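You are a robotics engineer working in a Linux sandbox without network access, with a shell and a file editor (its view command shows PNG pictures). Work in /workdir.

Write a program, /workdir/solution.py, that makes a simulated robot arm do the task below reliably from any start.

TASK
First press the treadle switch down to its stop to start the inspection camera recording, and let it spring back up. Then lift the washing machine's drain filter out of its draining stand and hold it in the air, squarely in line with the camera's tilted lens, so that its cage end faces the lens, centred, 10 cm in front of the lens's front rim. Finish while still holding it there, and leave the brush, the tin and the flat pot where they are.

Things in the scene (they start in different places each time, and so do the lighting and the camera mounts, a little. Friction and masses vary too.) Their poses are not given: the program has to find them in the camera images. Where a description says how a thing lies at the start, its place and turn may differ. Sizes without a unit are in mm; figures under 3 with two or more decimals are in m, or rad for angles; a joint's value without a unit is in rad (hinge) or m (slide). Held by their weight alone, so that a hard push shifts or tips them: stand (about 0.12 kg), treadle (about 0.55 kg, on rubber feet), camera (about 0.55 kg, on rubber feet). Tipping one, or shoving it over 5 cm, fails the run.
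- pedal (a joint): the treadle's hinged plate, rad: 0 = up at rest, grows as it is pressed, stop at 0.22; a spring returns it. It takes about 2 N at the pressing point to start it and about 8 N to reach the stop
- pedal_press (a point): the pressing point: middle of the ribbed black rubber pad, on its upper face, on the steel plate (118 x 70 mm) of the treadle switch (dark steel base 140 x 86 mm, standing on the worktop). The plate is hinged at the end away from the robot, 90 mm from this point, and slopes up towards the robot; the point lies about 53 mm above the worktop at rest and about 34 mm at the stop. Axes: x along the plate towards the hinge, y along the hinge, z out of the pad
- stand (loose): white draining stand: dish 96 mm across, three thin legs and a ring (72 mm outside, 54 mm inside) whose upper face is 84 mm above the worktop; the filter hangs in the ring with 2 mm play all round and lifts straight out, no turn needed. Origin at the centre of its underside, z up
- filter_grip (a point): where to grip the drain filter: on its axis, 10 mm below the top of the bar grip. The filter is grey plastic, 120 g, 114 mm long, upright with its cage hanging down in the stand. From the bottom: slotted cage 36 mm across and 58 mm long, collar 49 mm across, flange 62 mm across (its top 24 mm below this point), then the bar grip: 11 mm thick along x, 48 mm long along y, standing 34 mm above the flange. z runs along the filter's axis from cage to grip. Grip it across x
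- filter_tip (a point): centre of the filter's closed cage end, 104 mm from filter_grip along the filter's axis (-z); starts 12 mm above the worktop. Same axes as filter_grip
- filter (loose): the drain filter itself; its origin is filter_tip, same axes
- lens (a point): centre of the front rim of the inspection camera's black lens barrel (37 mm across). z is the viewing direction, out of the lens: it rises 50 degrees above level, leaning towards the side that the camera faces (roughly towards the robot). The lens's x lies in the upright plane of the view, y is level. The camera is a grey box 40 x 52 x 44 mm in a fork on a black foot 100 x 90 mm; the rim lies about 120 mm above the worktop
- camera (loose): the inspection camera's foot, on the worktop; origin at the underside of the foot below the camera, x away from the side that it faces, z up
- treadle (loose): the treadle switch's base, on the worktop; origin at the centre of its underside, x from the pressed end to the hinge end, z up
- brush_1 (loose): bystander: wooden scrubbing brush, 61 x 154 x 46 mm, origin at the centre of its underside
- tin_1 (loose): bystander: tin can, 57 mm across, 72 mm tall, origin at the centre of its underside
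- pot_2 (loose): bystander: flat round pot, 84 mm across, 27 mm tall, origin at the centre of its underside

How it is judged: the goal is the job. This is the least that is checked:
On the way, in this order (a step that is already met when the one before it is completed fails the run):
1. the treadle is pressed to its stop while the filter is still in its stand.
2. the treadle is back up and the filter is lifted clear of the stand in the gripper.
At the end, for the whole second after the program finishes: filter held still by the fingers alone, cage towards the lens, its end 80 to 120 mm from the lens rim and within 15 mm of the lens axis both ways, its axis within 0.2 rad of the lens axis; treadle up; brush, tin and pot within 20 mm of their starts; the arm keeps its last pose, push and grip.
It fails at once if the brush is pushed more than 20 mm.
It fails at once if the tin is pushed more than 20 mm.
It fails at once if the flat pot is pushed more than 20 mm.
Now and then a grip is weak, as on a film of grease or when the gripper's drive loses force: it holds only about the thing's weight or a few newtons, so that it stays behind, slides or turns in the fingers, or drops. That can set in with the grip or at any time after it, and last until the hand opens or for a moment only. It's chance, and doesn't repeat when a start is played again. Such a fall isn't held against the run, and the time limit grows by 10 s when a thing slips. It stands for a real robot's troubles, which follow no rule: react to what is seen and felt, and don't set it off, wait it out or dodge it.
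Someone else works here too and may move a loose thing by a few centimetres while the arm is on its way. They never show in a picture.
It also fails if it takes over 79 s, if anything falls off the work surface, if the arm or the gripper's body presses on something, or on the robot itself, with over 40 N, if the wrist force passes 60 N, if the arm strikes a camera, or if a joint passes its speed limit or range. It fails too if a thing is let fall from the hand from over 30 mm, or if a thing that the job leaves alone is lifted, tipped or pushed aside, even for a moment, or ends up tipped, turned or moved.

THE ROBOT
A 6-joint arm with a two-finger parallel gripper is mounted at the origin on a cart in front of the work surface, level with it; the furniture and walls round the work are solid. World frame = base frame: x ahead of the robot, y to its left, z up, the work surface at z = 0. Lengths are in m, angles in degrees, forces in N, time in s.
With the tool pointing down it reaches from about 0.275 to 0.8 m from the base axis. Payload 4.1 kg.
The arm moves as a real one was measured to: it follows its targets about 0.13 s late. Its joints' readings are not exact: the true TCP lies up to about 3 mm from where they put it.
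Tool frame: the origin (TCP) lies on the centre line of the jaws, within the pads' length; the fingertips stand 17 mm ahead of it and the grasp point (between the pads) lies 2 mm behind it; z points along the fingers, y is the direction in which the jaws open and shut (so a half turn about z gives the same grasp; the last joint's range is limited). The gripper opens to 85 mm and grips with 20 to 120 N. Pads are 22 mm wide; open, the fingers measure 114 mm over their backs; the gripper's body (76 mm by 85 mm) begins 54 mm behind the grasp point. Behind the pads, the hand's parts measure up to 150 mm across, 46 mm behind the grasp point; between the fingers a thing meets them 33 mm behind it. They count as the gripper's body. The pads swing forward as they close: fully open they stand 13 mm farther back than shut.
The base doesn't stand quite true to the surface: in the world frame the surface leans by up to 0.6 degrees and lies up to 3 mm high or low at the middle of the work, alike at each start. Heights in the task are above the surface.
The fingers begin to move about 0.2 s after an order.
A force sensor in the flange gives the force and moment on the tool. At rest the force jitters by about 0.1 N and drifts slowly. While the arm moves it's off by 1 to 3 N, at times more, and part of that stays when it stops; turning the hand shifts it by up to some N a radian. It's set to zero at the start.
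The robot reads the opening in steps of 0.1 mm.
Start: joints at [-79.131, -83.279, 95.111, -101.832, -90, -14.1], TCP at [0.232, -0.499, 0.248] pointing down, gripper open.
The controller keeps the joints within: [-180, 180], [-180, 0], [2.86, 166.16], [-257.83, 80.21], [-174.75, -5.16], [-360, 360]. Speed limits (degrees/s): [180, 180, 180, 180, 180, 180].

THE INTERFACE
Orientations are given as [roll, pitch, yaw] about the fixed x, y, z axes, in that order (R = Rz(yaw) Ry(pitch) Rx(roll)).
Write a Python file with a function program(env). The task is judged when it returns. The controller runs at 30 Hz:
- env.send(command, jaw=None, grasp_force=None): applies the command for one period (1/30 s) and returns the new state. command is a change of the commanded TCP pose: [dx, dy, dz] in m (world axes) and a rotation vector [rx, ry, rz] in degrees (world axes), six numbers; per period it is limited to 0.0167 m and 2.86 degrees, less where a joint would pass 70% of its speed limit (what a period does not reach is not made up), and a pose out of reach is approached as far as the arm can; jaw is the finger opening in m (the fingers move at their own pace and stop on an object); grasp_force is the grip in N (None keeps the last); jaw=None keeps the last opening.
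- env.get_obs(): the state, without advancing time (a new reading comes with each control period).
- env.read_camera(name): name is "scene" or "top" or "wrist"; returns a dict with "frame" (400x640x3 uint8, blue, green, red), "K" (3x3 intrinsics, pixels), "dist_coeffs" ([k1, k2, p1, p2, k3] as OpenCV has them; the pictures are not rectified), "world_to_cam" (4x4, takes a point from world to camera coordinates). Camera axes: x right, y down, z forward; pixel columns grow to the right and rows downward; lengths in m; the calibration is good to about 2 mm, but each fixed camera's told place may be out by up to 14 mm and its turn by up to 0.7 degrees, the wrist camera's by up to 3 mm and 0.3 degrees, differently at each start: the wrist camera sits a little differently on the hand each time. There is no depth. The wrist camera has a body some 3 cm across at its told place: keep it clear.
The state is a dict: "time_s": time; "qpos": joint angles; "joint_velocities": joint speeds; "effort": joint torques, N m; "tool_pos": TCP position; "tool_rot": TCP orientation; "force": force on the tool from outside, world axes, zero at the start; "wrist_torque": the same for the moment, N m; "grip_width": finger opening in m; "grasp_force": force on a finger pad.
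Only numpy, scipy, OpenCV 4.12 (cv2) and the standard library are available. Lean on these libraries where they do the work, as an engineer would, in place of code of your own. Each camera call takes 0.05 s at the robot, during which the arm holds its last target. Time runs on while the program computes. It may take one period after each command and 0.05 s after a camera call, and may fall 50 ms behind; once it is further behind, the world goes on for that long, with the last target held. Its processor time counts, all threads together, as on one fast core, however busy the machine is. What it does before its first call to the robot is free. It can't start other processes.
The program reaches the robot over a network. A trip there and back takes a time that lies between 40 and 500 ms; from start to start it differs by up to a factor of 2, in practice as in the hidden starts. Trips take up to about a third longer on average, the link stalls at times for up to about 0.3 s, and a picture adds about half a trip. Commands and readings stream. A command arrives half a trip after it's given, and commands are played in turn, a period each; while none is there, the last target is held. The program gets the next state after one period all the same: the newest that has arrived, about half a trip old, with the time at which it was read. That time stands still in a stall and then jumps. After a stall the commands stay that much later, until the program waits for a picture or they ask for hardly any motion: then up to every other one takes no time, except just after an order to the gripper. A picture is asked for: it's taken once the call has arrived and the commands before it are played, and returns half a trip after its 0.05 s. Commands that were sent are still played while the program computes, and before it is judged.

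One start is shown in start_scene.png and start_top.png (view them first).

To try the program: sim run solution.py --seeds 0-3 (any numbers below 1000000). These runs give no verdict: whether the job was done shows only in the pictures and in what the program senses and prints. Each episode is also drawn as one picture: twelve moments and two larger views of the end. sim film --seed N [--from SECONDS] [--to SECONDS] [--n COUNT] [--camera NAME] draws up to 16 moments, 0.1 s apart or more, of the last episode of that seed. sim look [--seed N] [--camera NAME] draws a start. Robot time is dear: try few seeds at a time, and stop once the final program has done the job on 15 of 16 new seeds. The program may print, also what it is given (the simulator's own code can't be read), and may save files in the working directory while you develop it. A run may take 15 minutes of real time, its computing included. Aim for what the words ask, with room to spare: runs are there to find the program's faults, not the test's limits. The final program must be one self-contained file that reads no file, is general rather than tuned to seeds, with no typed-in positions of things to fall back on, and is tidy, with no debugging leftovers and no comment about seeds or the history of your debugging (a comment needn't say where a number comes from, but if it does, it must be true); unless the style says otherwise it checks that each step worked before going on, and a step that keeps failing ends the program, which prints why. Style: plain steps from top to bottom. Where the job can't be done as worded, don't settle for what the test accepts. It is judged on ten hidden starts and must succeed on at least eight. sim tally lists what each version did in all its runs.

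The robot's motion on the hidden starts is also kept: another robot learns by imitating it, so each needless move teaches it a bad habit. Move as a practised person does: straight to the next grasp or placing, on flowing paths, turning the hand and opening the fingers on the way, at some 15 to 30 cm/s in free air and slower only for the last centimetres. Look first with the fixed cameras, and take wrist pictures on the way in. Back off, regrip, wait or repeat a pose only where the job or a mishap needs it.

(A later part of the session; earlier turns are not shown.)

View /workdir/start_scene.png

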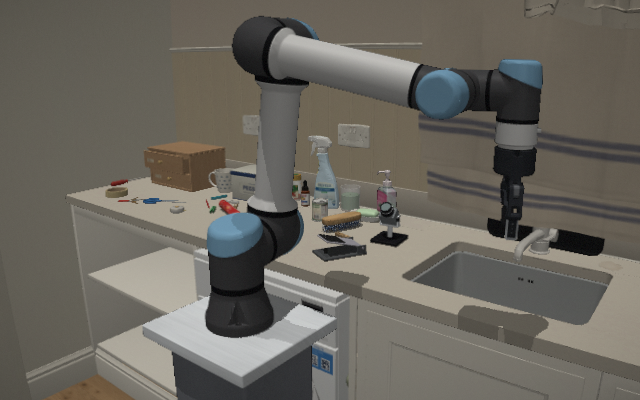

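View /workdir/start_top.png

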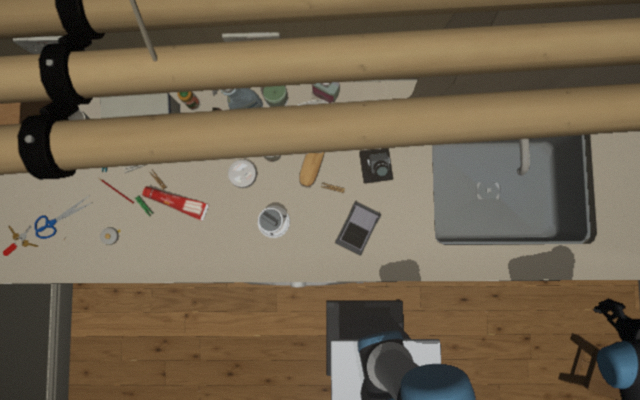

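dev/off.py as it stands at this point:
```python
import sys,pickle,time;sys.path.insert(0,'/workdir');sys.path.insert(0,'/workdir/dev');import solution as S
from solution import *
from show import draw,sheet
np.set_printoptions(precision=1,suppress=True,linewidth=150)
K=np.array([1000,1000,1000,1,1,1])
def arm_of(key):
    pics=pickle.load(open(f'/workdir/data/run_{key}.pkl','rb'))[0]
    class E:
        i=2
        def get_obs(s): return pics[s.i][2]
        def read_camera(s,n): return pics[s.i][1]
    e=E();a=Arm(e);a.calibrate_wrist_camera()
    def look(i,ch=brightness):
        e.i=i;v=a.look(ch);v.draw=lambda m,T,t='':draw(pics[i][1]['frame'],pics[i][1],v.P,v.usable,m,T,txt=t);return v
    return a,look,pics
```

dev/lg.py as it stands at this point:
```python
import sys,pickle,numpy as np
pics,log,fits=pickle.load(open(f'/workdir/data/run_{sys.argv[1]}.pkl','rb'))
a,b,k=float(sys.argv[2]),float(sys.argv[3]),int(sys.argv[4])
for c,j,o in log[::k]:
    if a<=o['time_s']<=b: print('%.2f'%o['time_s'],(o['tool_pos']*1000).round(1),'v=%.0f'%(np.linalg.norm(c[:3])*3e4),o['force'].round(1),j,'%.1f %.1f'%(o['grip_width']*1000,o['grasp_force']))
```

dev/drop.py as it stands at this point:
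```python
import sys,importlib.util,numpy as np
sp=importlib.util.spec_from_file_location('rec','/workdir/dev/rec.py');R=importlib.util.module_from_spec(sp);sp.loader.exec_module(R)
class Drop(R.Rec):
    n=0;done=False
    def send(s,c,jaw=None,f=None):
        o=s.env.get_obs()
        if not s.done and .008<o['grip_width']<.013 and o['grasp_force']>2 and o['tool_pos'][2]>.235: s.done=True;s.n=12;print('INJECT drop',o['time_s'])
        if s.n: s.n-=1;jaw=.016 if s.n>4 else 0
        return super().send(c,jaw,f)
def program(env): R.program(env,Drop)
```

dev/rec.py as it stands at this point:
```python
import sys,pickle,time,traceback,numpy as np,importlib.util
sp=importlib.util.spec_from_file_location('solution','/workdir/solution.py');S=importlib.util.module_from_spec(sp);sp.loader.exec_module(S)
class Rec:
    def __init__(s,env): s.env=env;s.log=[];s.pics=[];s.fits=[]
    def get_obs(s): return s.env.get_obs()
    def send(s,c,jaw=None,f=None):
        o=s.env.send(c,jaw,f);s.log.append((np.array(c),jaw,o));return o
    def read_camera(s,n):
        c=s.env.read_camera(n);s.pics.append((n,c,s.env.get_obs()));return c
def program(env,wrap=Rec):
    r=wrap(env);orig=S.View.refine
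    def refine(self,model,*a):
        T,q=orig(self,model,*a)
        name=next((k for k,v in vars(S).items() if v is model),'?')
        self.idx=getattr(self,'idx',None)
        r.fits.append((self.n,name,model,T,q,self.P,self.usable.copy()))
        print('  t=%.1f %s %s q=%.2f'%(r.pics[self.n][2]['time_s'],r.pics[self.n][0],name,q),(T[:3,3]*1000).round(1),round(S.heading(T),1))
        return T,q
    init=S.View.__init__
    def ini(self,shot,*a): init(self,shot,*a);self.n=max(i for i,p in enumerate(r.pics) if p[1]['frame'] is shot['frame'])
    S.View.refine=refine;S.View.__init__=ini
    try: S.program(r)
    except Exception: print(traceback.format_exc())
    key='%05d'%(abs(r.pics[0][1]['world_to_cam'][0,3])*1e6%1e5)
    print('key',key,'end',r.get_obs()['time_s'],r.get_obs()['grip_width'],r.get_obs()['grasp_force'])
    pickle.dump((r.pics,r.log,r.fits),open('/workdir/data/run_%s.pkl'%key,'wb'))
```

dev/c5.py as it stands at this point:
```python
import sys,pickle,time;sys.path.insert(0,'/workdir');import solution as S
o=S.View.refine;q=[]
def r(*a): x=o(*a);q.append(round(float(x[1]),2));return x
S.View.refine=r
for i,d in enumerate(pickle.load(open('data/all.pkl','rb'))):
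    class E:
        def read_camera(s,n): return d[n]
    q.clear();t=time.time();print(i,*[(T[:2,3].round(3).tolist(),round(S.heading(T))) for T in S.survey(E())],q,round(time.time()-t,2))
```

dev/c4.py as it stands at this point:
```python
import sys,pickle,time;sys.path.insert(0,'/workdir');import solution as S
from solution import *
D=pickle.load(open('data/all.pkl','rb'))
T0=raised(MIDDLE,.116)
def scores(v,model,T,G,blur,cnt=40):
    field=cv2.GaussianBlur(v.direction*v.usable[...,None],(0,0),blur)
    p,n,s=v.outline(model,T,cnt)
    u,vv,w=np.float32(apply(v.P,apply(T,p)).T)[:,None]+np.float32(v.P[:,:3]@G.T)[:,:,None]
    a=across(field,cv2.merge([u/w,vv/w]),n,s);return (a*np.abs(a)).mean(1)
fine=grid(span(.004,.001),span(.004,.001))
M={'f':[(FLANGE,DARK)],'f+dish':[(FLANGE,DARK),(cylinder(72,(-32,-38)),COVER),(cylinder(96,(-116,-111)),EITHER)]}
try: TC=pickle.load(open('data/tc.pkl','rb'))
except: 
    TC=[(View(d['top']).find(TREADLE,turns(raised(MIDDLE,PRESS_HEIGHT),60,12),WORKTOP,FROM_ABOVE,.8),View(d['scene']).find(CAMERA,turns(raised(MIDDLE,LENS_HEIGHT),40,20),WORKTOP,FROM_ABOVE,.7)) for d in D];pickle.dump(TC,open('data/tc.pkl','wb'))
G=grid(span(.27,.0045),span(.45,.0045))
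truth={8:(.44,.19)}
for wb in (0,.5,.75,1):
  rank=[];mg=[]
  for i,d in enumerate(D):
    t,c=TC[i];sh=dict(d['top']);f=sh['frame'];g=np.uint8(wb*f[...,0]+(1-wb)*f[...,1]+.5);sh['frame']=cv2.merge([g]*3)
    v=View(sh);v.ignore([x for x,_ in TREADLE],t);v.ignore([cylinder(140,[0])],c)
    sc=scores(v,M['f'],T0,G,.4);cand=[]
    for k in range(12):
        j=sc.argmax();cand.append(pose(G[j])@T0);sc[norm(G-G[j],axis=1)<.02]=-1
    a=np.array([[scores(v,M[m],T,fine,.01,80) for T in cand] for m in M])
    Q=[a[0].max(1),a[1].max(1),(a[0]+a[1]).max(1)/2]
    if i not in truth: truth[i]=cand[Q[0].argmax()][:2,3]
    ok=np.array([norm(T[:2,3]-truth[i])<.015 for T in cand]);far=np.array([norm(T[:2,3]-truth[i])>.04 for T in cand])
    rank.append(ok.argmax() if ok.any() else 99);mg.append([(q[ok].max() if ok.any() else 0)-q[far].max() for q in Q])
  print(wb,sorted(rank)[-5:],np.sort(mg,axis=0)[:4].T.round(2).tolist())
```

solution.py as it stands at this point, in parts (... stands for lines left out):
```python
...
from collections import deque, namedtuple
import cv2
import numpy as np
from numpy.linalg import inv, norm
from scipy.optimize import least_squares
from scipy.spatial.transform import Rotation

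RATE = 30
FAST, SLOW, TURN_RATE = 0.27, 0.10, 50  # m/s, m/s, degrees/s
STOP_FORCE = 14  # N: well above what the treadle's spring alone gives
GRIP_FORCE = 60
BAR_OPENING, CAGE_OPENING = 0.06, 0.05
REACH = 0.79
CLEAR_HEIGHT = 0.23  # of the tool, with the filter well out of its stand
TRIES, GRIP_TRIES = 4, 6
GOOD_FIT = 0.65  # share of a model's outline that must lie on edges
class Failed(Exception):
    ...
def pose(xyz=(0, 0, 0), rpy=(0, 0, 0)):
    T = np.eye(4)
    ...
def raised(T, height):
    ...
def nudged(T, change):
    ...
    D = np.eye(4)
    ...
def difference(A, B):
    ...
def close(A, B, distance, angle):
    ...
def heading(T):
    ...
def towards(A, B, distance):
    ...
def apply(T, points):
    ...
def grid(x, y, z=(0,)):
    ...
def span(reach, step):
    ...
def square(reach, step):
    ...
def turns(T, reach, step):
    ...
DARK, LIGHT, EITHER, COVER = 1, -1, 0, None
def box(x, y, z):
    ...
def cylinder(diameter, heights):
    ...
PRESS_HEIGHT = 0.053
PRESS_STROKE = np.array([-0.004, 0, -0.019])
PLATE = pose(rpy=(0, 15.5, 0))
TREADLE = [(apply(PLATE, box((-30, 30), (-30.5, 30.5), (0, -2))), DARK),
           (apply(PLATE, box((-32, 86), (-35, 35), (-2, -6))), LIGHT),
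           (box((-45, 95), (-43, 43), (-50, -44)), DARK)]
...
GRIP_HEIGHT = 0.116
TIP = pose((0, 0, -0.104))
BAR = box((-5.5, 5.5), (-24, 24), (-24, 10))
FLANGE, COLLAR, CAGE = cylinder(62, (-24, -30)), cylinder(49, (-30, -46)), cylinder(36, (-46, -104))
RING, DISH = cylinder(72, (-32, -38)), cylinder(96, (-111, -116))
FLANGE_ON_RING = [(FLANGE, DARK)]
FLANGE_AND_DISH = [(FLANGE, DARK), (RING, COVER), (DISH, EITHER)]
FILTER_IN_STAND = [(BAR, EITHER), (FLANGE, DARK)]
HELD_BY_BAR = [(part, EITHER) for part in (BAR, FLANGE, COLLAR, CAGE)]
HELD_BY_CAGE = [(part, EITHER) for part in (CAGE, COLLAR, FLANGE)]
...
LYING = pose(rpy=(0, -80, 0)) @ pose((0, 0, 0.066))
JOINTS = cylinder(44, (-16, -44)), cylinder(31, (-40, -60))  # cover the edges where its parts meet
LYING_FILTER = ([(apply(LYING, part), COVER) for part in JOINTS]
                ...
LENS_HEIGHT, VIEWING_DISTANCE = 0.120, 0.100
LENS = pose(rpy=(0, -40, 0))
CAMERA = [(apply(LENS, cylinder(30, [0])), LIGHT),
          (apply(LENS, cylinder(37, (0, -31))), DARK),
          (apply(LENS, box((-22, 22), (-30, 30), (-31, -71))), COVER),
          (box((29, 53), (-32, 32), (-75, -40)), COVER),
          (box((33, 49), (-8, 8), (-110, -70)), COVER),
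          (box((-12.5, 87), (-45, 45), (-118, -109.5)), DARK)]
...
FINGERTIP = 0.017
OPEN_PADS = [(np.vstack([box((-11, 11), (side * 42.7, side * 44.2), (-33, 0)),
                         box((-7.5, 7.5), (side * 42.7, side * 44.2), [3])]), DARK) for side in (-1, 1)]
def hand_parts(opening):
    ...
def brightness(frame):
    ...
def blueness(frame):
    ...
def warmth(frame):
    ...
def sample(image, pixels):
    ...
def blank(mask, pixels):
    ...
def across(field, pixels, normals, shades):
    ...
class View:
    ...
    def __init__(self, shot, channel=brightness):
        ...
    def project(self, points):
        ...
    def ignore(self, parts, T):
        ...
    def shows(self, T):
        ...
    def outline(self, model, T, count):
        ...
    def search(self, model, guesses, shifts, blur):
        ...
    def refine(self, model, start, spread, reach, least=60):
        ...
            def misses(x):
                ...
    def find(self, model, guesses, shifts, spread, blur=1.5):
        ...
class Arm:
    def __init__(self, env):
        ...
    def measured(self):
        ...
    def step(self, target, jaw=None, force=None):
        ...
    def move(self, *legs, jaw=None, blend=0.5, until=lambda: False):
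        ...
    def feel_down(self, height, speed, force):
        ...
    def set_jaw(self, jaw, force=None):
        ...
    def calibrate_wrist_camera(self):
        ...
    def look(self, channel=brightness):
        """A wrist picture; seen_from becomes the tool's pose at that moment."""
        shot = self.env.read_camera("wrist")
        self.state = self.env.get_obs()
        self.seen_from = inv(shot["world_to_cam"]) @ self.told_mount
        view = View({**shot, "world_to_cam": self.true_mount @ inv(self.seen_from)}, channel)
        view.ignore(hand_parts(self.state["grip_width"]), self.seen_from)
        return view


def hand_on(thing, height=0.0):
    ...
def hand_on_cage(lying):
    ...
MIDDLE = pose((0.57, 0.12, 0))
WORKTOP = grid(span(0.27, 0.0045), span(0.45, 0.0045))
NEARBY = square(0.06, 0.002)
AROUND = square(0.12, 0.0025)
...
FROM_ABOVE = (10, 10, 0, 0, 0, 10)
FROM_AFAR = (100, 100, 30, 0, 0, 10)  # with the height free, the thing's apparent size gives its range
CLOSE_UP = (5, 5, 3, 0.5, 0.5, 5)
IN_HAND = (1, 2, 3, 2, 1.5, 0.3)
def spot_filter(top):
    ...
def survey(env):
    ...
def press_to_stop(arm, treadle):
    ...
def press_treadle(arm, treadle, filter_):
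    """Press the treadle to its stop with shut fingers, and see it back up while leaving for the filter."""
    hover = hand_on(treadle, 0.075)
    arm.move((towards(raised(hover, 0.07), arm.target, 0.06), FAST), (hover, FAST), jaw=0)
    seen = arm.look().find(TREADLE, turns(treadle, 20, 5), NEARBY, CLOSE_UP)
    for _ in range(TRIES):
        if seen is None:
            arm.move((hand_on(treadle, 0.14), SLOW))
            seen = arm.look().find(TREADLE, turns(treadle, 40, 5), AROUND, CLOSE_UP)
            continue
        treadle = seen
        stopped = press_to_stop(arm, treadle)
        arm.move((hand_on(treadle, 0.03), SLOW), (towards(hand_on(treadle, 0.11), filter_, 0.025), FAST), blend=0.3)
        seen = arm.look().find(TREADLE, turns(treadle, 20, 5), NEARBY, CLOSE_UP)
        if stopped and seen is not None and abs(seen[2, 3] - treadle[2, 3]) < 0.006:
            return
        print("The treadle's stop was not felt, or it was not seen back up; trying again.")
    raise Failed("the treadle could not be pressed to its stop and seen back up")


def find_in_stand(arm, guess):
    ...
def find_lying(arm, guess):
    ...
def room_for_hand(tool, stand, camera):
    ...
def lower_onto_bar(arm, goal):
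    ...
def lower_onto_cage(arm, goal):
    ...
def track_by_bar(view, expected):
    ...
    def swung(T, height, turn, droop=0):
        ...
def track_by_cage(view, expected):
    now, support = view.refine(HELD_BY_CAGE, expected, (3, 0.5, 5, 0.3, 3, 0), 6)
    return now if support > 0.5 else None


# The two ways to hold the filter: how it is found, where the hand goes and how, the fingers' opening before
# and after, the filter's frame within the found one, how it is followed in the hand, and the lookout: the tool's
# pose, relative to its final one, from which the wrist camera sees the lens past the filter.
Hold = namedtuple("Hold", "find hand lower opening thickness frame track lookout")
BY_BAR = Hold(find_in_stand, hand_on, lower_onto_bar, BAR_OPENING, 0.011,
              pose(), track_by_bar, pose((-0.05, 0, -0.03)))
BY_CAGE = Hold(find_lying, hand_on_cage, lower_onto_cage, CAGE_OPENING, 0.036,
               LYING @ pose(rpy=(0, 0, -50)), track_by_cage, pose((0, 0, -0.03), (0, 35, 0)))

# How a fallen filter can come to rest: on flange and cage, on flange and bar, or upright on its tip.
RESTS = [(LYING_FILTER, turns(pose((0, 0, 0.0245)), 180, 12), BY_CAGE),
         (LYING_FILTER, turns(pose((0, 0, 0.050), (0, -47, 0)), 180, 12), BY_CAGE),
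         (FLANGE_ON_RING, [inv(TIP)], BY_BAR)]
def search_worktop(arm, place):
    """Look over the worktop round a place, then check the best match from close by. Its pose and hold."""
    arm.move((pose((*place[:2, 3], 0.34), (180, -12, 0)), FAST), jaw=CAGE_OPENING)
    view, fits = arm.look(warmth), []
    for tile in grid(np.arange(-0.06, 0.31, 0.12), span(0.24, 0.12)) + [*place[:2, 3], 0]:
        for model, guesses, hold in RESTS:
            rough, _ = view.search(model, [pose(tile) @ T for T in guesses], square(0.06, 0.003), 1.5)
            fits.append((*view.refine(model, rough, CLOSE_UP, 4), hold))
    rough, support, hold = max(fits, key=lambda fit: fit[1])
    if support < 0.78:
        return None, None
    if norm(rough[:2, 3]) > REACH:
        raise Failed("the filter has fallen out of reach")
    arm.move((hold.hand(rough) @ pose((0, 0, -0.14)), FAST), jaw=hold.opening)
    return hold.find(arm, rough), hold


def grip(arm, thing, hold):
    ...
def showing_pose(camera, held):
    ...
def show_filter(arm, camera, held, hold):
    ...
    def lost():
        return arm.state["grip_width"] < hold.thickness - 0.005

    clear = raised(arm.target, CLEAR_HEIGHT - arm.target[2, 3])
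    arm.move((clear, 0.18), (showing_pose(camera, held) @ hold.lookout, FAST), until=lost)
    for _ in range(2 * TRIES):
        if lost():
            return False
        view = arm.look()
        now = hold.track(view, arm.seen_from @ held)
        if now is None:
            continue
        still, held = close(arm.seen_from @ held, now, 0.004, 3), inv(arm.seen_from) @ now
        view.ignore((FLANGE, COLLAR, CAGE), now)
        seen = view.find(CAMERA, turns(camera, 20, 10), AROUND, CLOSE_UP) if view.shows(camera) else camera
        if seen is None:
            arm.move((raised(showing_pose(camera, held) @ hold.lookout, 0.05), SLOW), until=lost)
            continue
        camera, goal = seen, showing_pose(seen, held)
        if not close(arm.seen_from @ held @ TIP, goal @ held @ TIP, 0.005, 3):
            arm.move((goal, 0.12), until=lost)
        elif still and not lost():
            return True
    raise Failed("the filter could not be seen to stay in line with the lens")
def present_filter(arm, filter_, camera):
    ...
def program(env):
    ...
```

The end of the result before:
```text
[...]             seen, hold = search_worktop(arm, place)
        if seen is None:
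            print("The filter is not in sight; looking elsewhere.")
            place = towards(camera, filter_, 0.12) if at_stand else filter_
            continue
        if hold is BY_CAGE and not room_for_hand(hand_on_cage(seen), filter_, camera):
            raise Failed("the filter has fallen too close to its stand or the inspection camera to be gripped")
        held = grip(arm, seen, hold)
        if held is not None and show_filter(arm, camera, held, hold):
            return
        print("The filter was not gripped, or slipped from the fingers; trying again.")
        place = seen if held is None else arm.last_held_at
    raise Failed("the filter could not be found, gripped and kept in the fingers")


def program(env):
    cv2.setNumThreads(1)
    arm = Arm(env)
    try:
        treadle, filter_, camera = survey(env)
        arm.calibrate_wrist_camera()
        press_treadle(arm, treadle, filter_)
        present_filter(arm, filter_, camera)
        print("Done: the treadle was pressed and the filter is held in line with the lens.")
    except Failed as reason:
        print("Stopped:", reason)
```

```bash
cd /workdir; python3 - <<'E'
s=open('solution.py').read()
def rep(a,b):
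    global s
    assert s.count(a)==1,(a,s.count(a)); s=s.replace(a,b)
rep("support < 0.78","support < 0.8")
rep("0.27, 0.10, 50 ","0.27, 0.10, 60 ")
rep("towards(hand_on(treadle, 0.11), filter_, 0.025)","towards(hand_on(treadle, 0.12), filter_, 0.025)")
rep("pose((-0.05, 0, -0.03))","pose((-0.04, 0, -0.025))")
rep('''        self.seen_from = inv(shot''','''        if not close(self.target, self.measured(), 0.006, 2):  # the controller cut a move short
            self.target = self.measured()
        self.seen_from = inv(shot''')
rep('''        view.ignore((FLANGE, COLLAR, CAGE), now)
''','''        if not still:
            print("The filter has shifted in the fingers; allowing for it.")
        view.ignore((FLANGE, COLLAR, CAGE), now)
''')
rep('''        camera, goal = seen, showing_pose(seen, held)
        if not close(arm.seen_from @ held @ TIP, goal @ held @ TIP, 0.005, 3):
            arm.move((goal, 0.12), until=lost)
        elif still and not lost():
            return True
''','''        camera = seen
        tip = inv(camera @ LENS) @ now @ TIP
        if not close(tip, pose((0, 0, VIEWING_DISTANCE)), 0.005, 3):
            arm.move((showing_pose(camera, held), 0.12), until=lost)
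        elif still and not lost():
            print(f"The cage end is {1000 * tip[2, 3]:.0f} mm from the lens, {1000 * norm(tip[:2, 3]):.1f} mm off its axis"
                  f" and {np.degrees(np.arcsin(norm(tip[:2, 2]))):.1f} degrees out of line.")
            return True
''')
open('solution.py','w').write(s)
s=open('dev/rec.py').read()
s=s.replace("    key='%05d'","    r.read_camera('scene')\n    key='%05d'")
s=s.replace("    pickle.dump","    g=[o['grasp_force'] for c,j,o in r.log if .008<o['grip_width']<.0115 and j is None];print('min grip',min(g) if g else None)\n    pickle.dump")
open('dev/rec.py','w').write(s)
E
sim run dev/rec.py --seeds 16-21 | grep -v -e OPEN_PADS -e 'LYING_FILTER q=0.[0-6]' -e 'FLANGE_ON_RING q=0.[0-6]' -e HELD_BY -e drawn
```

```text
seed 16: ran (18.56 s, 1.14 s of it while the program computed)
  peaks (forces smoothed over 0.04 s; joint_speed as a share of its limit): {'wrist_N': 27.24, 'joint_speed': 0.23}
  printed:
      t=0.2 top TREADLE q=0.90 [465.7  22.   53. ] 22.4
      t=0.5 scene CAMERA q=0.99 [705.4 -90.9 115.5] -10.4
      t=4.3 wrist TREADLE q=0.90 [473.4  35.6  51.4] 23.3
      t=8.5 wrist TREADLE q=0.89 [473.5  35.3  51.4] 23.1
      t=10.4 wrist FILTER_IN_STAND q=0.88 [565.4 312.7 112.8] 41.8
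      t=11.8 wrist FILTER_IN_STAND q=0.93 [565.4 313.1 112.9] 42.2
    The filter has shifted in the fingers; allowing for it.
      t=15.3 wrist CAMERA q=0.90 [688.8 -97.3 119.7] -8.6
      t=16.8 wrist CAMERA q=0.86 [688.2 -97.5 120.7] -9.3
    The cage end is 102 mm from the lens, 0.4 mm off its axis and 0.3 degrees out of line.
    Done: the treadle was pressed and the filter is held in line with the lens.
    key 88284 end 17.2 0.009767999999999999 64.46168303489685
    min grip 9.921168833971024
seed 17: ran (19.62 s, 1.21 s of it while the program computed)
  peaks (forces smoothed over 0.04 s; joint_speed as a share of its limit): {'wrist_N': 28.37, 'joint_speed': 0.3}
  printed:
      t=0.2 top TREADLE q=0.90 [402.8 281.3  53. ] 4.6
      t=0.6 scene CAMERA q=1.00 [730.2  34.5 124.6] 2.5
      t=5.5 wrist TREADLE q=0.92 [414.7 273.5  50. ] 5.4
      t=9.9 wrist TREADLE q=0.93 [414.4 273.6  49.8] 5.4
      t=11.4 wrist FILTER_IN_STAND q=0.95 [483.9 157.7 113.1] -36.0
      t=12.8 wrist FILTER_IN_STAND q=0.91 [484.2 158.  113.4] -35.6
      t=16.2 wrist CAMERA q=0.95 [727.6  19.1 119.3] 2.5
      t=17.7 wrist CAMERA q=0.88 [727.5  18.8 119.7] 2.0
    The cage end is 100 mm from the lens, 2.2 mm off its axis and 0.5 degrees out of line.
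    Done: the treadle was pressed and the filter is held in line with the lens.
    key 14106 end 18.2417 0.010064 59.19822692871094
    min grip 59.131221771240234
seed 18: ran (19.33 s, 1.23 s of it while the program computed)
  peaks (forces smoothed over 0.04 s; joint_speed as a share of its limit): {'wrist_N': 24.25, 'joint_speed': 0.27}
  printed:
      t=0.2 top TREADLE q=0.87 [467.2 198.6  53. ] 5.5
      t=0.5 scene CAMERA q=1.00 [727.  -23.3 126.4] 7.9
      t=5.3 wrist TREADLE q=0.89 [461.7 190.1  50.4] 6.4
      t=9.4 wrist TREADLE q=0.83 [461.7 190.   51.6] 6.3
      t=10.9 wrist FILTER_IN_STAND q=0.93 [427.9 391.5 110.8] 5.1
      t=12.3 wrist FILTER_IN_STAND q=0.95 [428.  391.4 112. ] 4.8
      t=16.2 wrist CAMERA q=0.81 [717.8  -9.8 121.7] 8.1
      t=17.4 wrist CAMERA q=0.86 [718.2  -9.6 120.7] 8.1
    The cage end is 102 mm from the lens, 0.7 mm off its axis and 0.1 degrees out of line.
    Done: the treadle was pressed and the filter is held in line with the lens.
    key 16064 end 17.9667 0.010064 59.243804812431335
    min grip 59.18651282787323
seed 19: ran (19.02 s, 1.19 s of it while the program computed)
  peaks (forces smoothed over 0.04 s; joint_speed as a share of its limit): {'wrist_N': 26.17, 'joint_speed': 0.31}
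  printed:
      t=0.3 top TREADLE q=0.89 [439.6 161.6  53. ] 3.6
      t=0.5 scene CAMERA q=0.99 [678.8  68.2 107.8] -2.8
      t=5.1 wrist TREADLE q=0.89 [428.1 148.1  50.5] 3.8
      t=9.1 wrist TREADLE q=0.87 [428. 148.  52.] 3.8
      t=10.6 wrist FILTER_IN_STAND q=0.94 [495.3 339.2 111.9] 34.6
      t=12.1 wrist FILTER_IN_STAND q=0.92 [495.1 339.1 112.7] 34.1
      t=15.6 wrist CAMERA q=0.94 [691.3  52.9 119.6] -2.6
      t=17.1 wrist CAMERA q=0.85 [691.2  52.8 119.4] -2.3
    The cage end is 101 mm from the lens, 1.8 mm off its axis and 0.6 degrees out of line.
    Done: the treadle was pressed and the filter is held in line with the lens.
    key 09568 end 17.6167 0.010064 59.358306527137756
    min grip 59.24268901348114
seed 20: ran (18.32 s, 1.16 s of it while the program computed)
  peaks (forces smoothed over 0.04 s; joint_speed as a share of its limit): {'wrist_N': 24.93, 'joint_speed': 0.38}; upsets: ['camera was moved 26 mm at 10.1 s']
  printed:
      t=0.2 top TREADLE q=0.93 [439.2 261.1  53. ] 2.1
      t=0.4 scene CAMERA q=0.95 [647.2  38.8 131.7] 6.3
      t=5.1 wrist TREADLE q=0.96 [442.2 276.3  50.2] 2.8
      t=9.2 wrist TREADLE q=0.96 [442.2 276.2  50.2] 2.8
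      t=10.9 wrist FILTER_IN_STAND q=0.87 [475.3  31.4 113.5] 33.4
      t=12.2 wrist FILTER_IN_STAND q=0.93 [475.4  31.3 114.4] 34.0
      t=15.3 wrist CAMERA q=0.83 [614.8  67.1 119.4] 7.0
      t=16.5 wrist CAMERA q=0.87 [615.5  67.2 119. ] 6.9
    The cage end is 101 mm from the lens, 0.4 mm off its axis and 0.2 degrees out of line.
    Done: the treadle was pressed and the filter is held in line with the lens.
    key 70910 end 16.9667 0.010064 59.13827061653137
    min grip 59.011452198028564
seed 21: ran (18.96 s, 1.13 s of it while the program computed)
  peaks (forces smoothed over 0.04 s; joint_speed as a share of its limit): {'wrist_N': 25.14, 'joint_speed': 0.41}
  printed:
      t=0.2 top TREADLE q=0.84 [475.  367.4  53. ] -30.0
      t=0.4 scene CAMERA q=0.90 [608.5  33.5 139.7] -10.1
      t=5.4 wrist TREADLE q=0.90 [460.1 354.7  49.8] -29.1
      t=9.6 wrist TREADLE q=0.93 [459.8 355.1  49.4] -28.9
      t=11.3 wrist FILTER_IN_STAND q=0.90 [436.4 211.5 112. ] 11.1
      t=12.7 wrist FILTER_IN_STAND q=0.91 [436.8 212.  113.2] 11.1
      t=15.7 wrist CAMERA q=0.93 [590.7  23.5 118.6] -9.3
      t=17.1 wrist CAMERA q=0.88 [590.4  23.2 118.9] -9.6
    The cage end is 100 mm from the lens, 1.0 mm off its axis and 0.2 degrees out of line.
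    Done: the treadle was pressed and the filter is held in line with the lens.
    key 76670 end 17.6 0.010655999999999999 18.54910522699356
    min grip 18.5449281334877
6 run
```

```bash
cd /workdir; cat > dev/c9.py <<'E'
from off import *
ims=[]
for k in sys.argv[1:]:
    pics,log,fits=pickle.load(open(f'data/run_{k}.pkl','rb'))
    cam=[f for f in fits if f[1]=='CAMERA'][-1][3]
    c=pics[-1][1];v=View(c)
    T,_=v.search(CAMERA,[cam],grid([0],span(.04,.001),span(.04,.001)),.5);T,q=v.refine(CAMERA,T,(2,5,5,0,0,.5),2)
    ideal=T@LENS@pose((0,0,.204));M=[(p,EITHER) for p in(FLANGE,COLLAR,CAGE)]
    im=draw(c['frame'],c,v.P,v.usable,[(apply(inv(T)@ideal,p),s) for p,s in M]+CAMERA,T,size=600,txt=k);ims.append(im)
sheet(ims,'A.png',3)
E
python3 dev/c9.py 88284 14106 16064 09568 70910 76670; python3 dev/lg.py 88284 12.5 15 2
```

View /workdir/pics/A.png

```text
12.53 [565.5 312.7 113. ] v=0 [0.9 0.1 0.9] 0 10.1 59.6
12.57 [565.5 312.7 113. ] v=0 [1.  0.  1.4] 0 10.1 59.6
12.59 [565.5 312.7 113. ] v=1 [0.9 0.  1.4] None 10.1 59.6
12.72 [565.5 312.7 113. ] v=11 [0.8 0.1 1.2] None 10.1 59.6
12.79 [565.5 312.7 113. ] v=37 [1.  0.2 1.2] None 10.1 59.6
12.87 [565.5 312.7 113. ] v=77 [0.8 0.2 0.7] None 10.1 59.5
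12.93 [565.4 312.7 113. ] v=120 [ 0.6  0.7 -1.1] None 10.1 59.1
12.99 [565.3 312.7 113.7] v=154 [ 0.9 -0.1 -1.2] None 10.8 14.3
13.06 [565.3 312.7 116.2] v=172 [ 0.8 -0.3 -2.6] None 10.8 9.9
13.12 [565.2 312.6 120.8] v=176 [-0.4  0.2 -3.1] None 9.8 64.2
13.20 [565.2 312.6 129.1] v=176 [ 1.7 -0.7 -1.9] None 9.8 64.2
13.27 [565.3 312.7 138.8] v=176 [ 0.4  0.2 -2.7] None 9.8 64.2
13.33 [565.4 312.7 149.7] v=175 [-1.2 -0.2 -3.1] None 9.8 64.2
13.40 [565.5 312.7 161.2] v=169 [-0.2 -0.2 -2. ] None 9.8 64.2
13.45 [565.5 312.7 169.9] v=159 [-0.2  1.  -1.6] None 9.8 64.2
13.53 [565.5 312.7 183. ] v=166 [ 1.6  0.4 -2.2] None 9.8 64.2
13.60 [565.5 312.3 196.1] v=199 [ 1.7  0.3 -1.7] None 9.8 64.2
13.66 [565.6 311.1 205.8] v=237 [ 0.8  1.8 -0.5] None 9.8 64.2
13.72 [565.6 308.1 214.6] v=260 [ 0.4  0.7 -1.5] None 9.8 64.2
13.78 [565.7 302.  223. ] v=265 [ 0.3  0.8 -0.3] None 9.8 64.3
13.86 [565.8 291.  230.2] v=265 [ 1.1  1.1 -1.5] None 9.8 64.4
13.93 [566.  275.7 235.7] v=265 [ 0.9 -0.5 -2.1] None 9.8 64.4
14.00 [566.2 259.8 239.7] v=265 [-1.   0.3 -3.6] None 9.8 64.5
14.06 [566.3 245.1 242.9] v=265 [ 0.8 -0.1 -3.1] None 9.8 64.5
14.13 [566.4 225.7 246.7] v=265 [-1.6 -1.6 -1.3] None 9.8 64.5
14.20 [566.6 208.5 250.1] v=265 [ 1.4  1.7 -2.1] None 9.8 64.4
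14.27 [566.7 191.1 253.5] v=265 [ 0.4  0.5 -1.3] None 9.8 64.4
14.33 [566.8 173.8 256.8] v=265 [-1.1  0.2 -2.4] None 9.8 64.4
14.40 [566.9 156.5 260.1] v=265 [-0.4  2.2 -1.7] None 9.8 64.4
14.47 [567.  139.2 263.5] v=265 [-0.1  0.6 -2. ] None 9.8 64.4
14.53 [567.1 124.  266.4] v=265 [-1.   1.3 -2.3] None 9.8 64.4
14.60 [567.3 104.5 270.2] v=265 [-1.3 -1.6 -3.3] None 9.8 64.5
14.67 [567.4  87.2 273.5] v=259 [-0.8  0.2 -1.4] None 9.8 64.5
14.72 [567.5  72.  276.4] v=232 [-1.5 -0.  -3.7] None 9.8 64.5
14.78 [567.6  56.9 279.3] v=181 [ 0.3 -0.1 -4.1] None 9.8 64.5
14.85 [567.7  39.6 282.7] v=116 [-0.4  0.1 -0.3] None 9.8 64.5
14.91 [567.8  24.8 285.5] v=56 [-1.4 -0.6 -2. ] None 9.8 64.5
14.99 [567.9   5.4 289.2] v=16 [ 0.2 -0.6 -1.9] None 9.8 64.5
```

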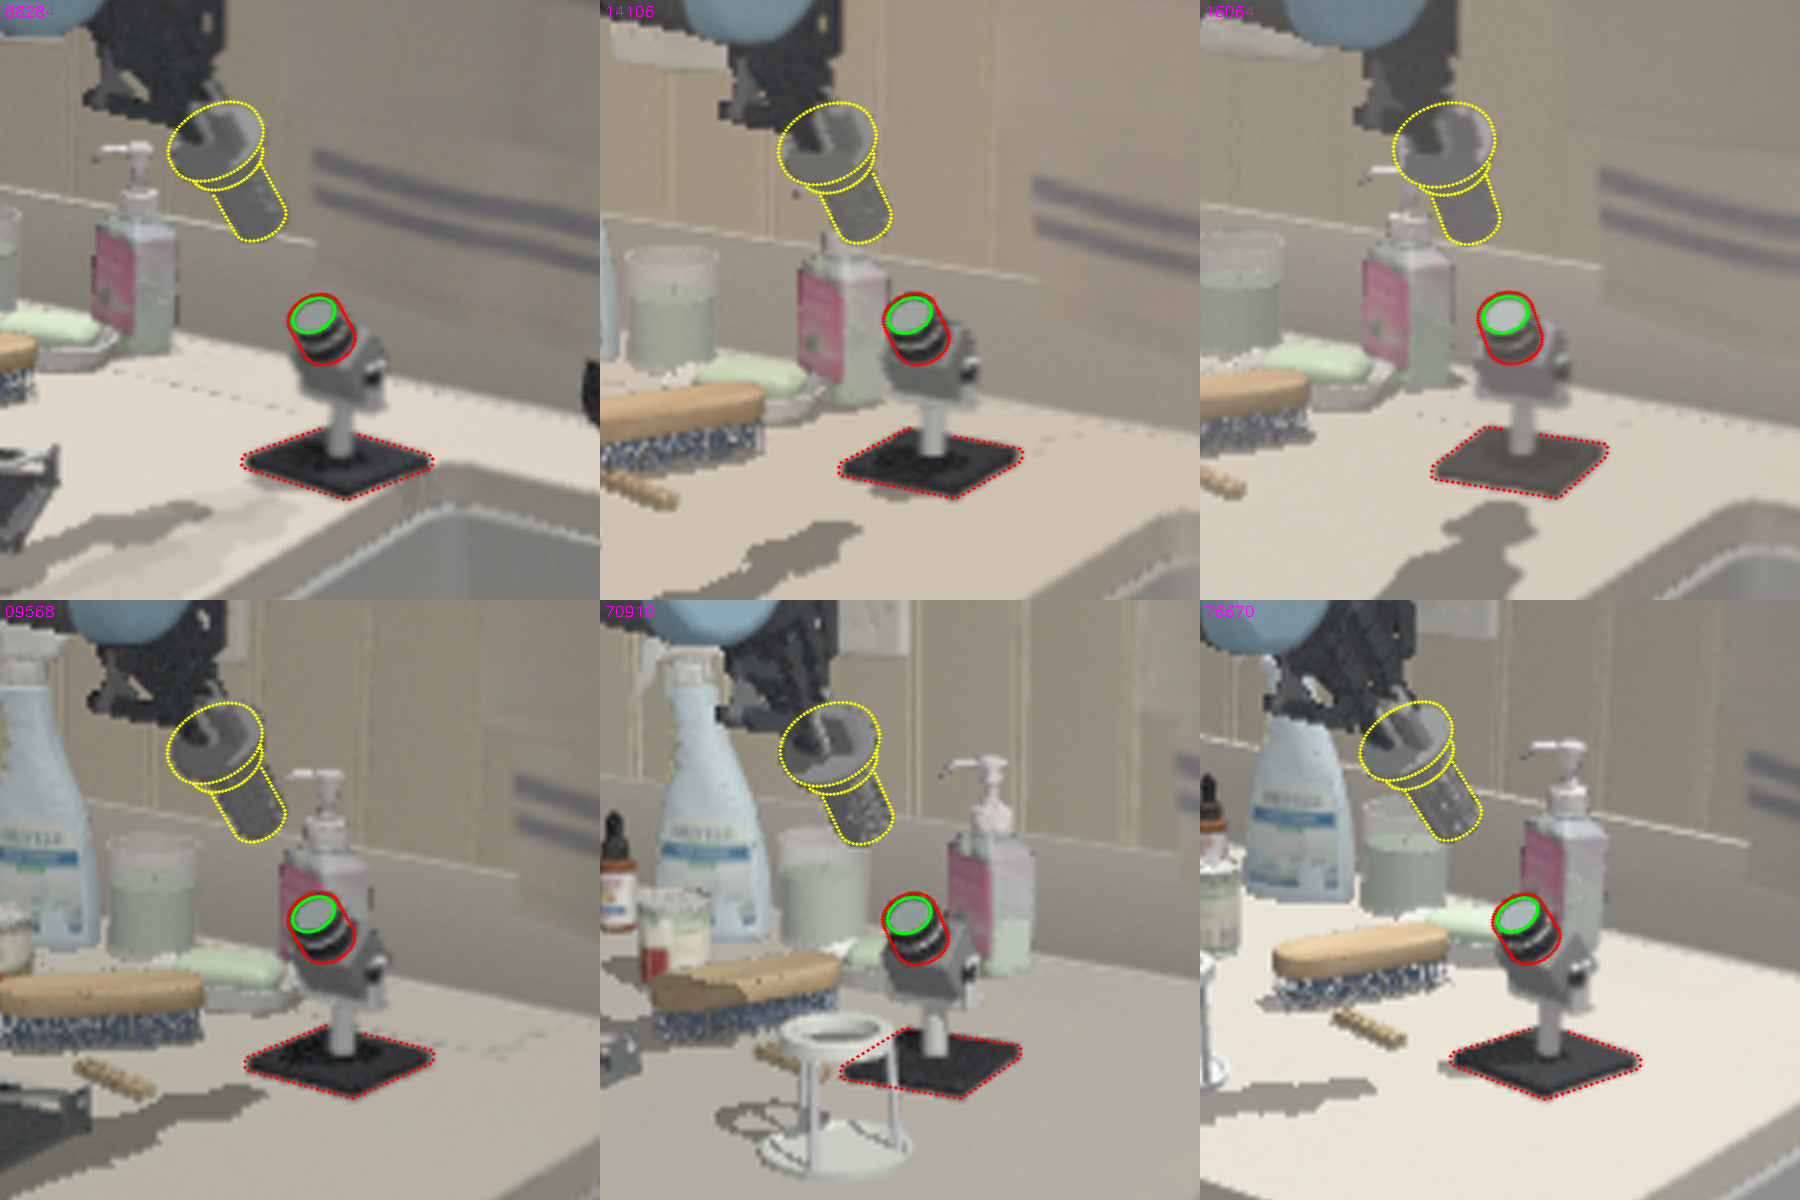

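```bash
cd /workdir; cat > dev/c10.py <<'E'
from off import *
D=pickle.load(open('data/all.pkl','rb'));TC=pickle.load(open('data/tc.pkl','rb'));out=[]
src=D[0]['scene']['frame'];v0=View(D[0]['scene']);u,w=np.int32(v0.project(np.array([[.476,.039,.06]]))[0])
patch=src[w-25:w+25,u-17:u+17].copy()
for d,(t,c) in zip(D,TC):
    sh=dict(d['scene']);f=sh['frame']=sh['frame'].copy();v=View(sh)
    u,w=np.int32(v.project(apply(c,np.array([[.037,0,-.11]])))[0]);f[w-20:w+30,u-17:u+17]=patch
    v=View(sh);T,q=v.refine(CAMERA,v.search(CAMERA,turns(raised(MIDDLE,LENS_HEIGHT),40,20),WORKTOP,.7)[0],FROM_AFAR,2.1)
    out.append((round(float(q),2),int(norm((T-c)[:2,3])*1000),int(heading(T)-heading(c))))
print(out)
E
python3 dev/c10.py; sim run dev/drop.py --seeds 7,5 | grep -v -e OPEN_PADS -e TREADLE -e 'LYING_FILTER q=0.[0-6]' -e 'FLANGE_ON_RING q=0.[0-6]' -e HELD_BY_BAR
```

```text
[(0.77, 4, -2), (0.76, 24, 4), (0.49, 195, -59), (0.78, 17, 0), (0.74, 28, -3), (0.77, 13, 0), (0.67, 67, -10), (0.68, 23, -2), (0.69, 55, -5), (0.74, 58, -5), (0.38, 157, -42), (0.74, 52, -3), (0.63, 105, -16), (0.64, 12, -14), (0.76, 46, 2), (0.79, 25, 0), (0.72, 23, -1), (0.76, 12, -1), (0.77, 24, 1), (0.68, 1, 0), (0.6, 175, -37), (0.73, 44, -3), (0.77, 42, -3), (0.45, 264, -52), (0.76, 25, 0), (0.76, 29, 0), (0.73, 5, 0), (0.78, 19, 0), (0.69, 16, -13), (0.72, 1, 7), (0.8, 50, -2), (0.44, 259, -39), (0.75, 54, -3)]
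seed 7: ran (31.58 s, 2.89 s of it while the program computed)
  peaks (forces smoothed over 0.04 s; joint_speed as a share of its limit): {'wrist_N': 24.97, 'joint_speed': 0.43}
  printed:
      t=0.6 scene CAMERA q=0.92 [623.3 -81.6 116.7] 17.6
      t=11.3 wrist FILTER_IN_STAND q=0.95 [481.2 443.8 111.4] -31.5
      t=12.9 wrist FILTER_IN_STAND q=0.95 [481.3 443.7 112. ] -31.8
    INJECT drop 15.2
    The filter was not gripped, or slipped from the fingers; trying again.
      t=18.8 wrist LYING_FILTER q=0.95 [535.2 177.4  21.8] 174.5
      t=24.7 wrist LYING_FILTER q=0.88 [536.3 179.1  22.4] 174.5
    Stopped: something beside the fallen filter is in the way of the fingers
    key 73052 end 30.2 0.050024 0.0
    min grip 0.0
seed 5: ran (38.32 s, 3.08 s of it while the program computed)
  peaks (forces smoothed over 0.04 s; joint_speed as a share of its limit): {'wrist_N': 27.9, 'joint_speed': 0.5}
  printed:
      t=0.8 scene CAMERA q=0.95 [724.4 -66.6 114.5] -3.4
      t=11.3 wrist FILTER_IN_STAND q=0.95 [409.8 401.3 111.2] -16.0
      t=12.8 wrist FILTER_IN_STAND q=0.92 [409.9 401.4 111.8] -16.0
    INJECT drop 15.1
    The filter was not gripped, or slipped from the fingers; trying again.
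      t=18.9 wrist LYING_FILTER q=0.94 [503.3 184.2  22.5] 116.2
      t=18.9 wrist LYING_FILTER q=0.81 [670.  385.6  48.1] -140.4
      t=18.9 wrist FLANGE_ON_RING q=0.88 [673.3 390.9 101.7] -0.6
      t=24.1 wrist LYING_FILTER q=0.91 [503.4 185.1  22.8] 116.1
      t=30.4 wrist LYING_FILTER q=0.83 [502.6 185.2  26.6] 116.0
      t=35.0 wrist HELD_BY_CAGE q=0.77 [594.9 -62.6 266.7] -14.2
      t=35.0 wrist CAMERA q=0.91 [722.4 -76.8 118.8] -3.7
      t=36.6 wrist HELD_BY_CAGE q=0.70 [592.6 -68.1 275.1] -3.7
    The cage end is 99 mm from the lens, 1.7 mm off its axis and 0.7 degrees out of line.
    Done: the treadle was pressed and the filter is held in line with the lens.
    key 02927 end 36.9167 0.03404 59.714972376823425
    min grip 0.0
seed 5 drawn, picture: /workdir/pics/film_72_5.png
seed 7 drawn, picture: /workdir/pics/film_72_7.png
2 run
```

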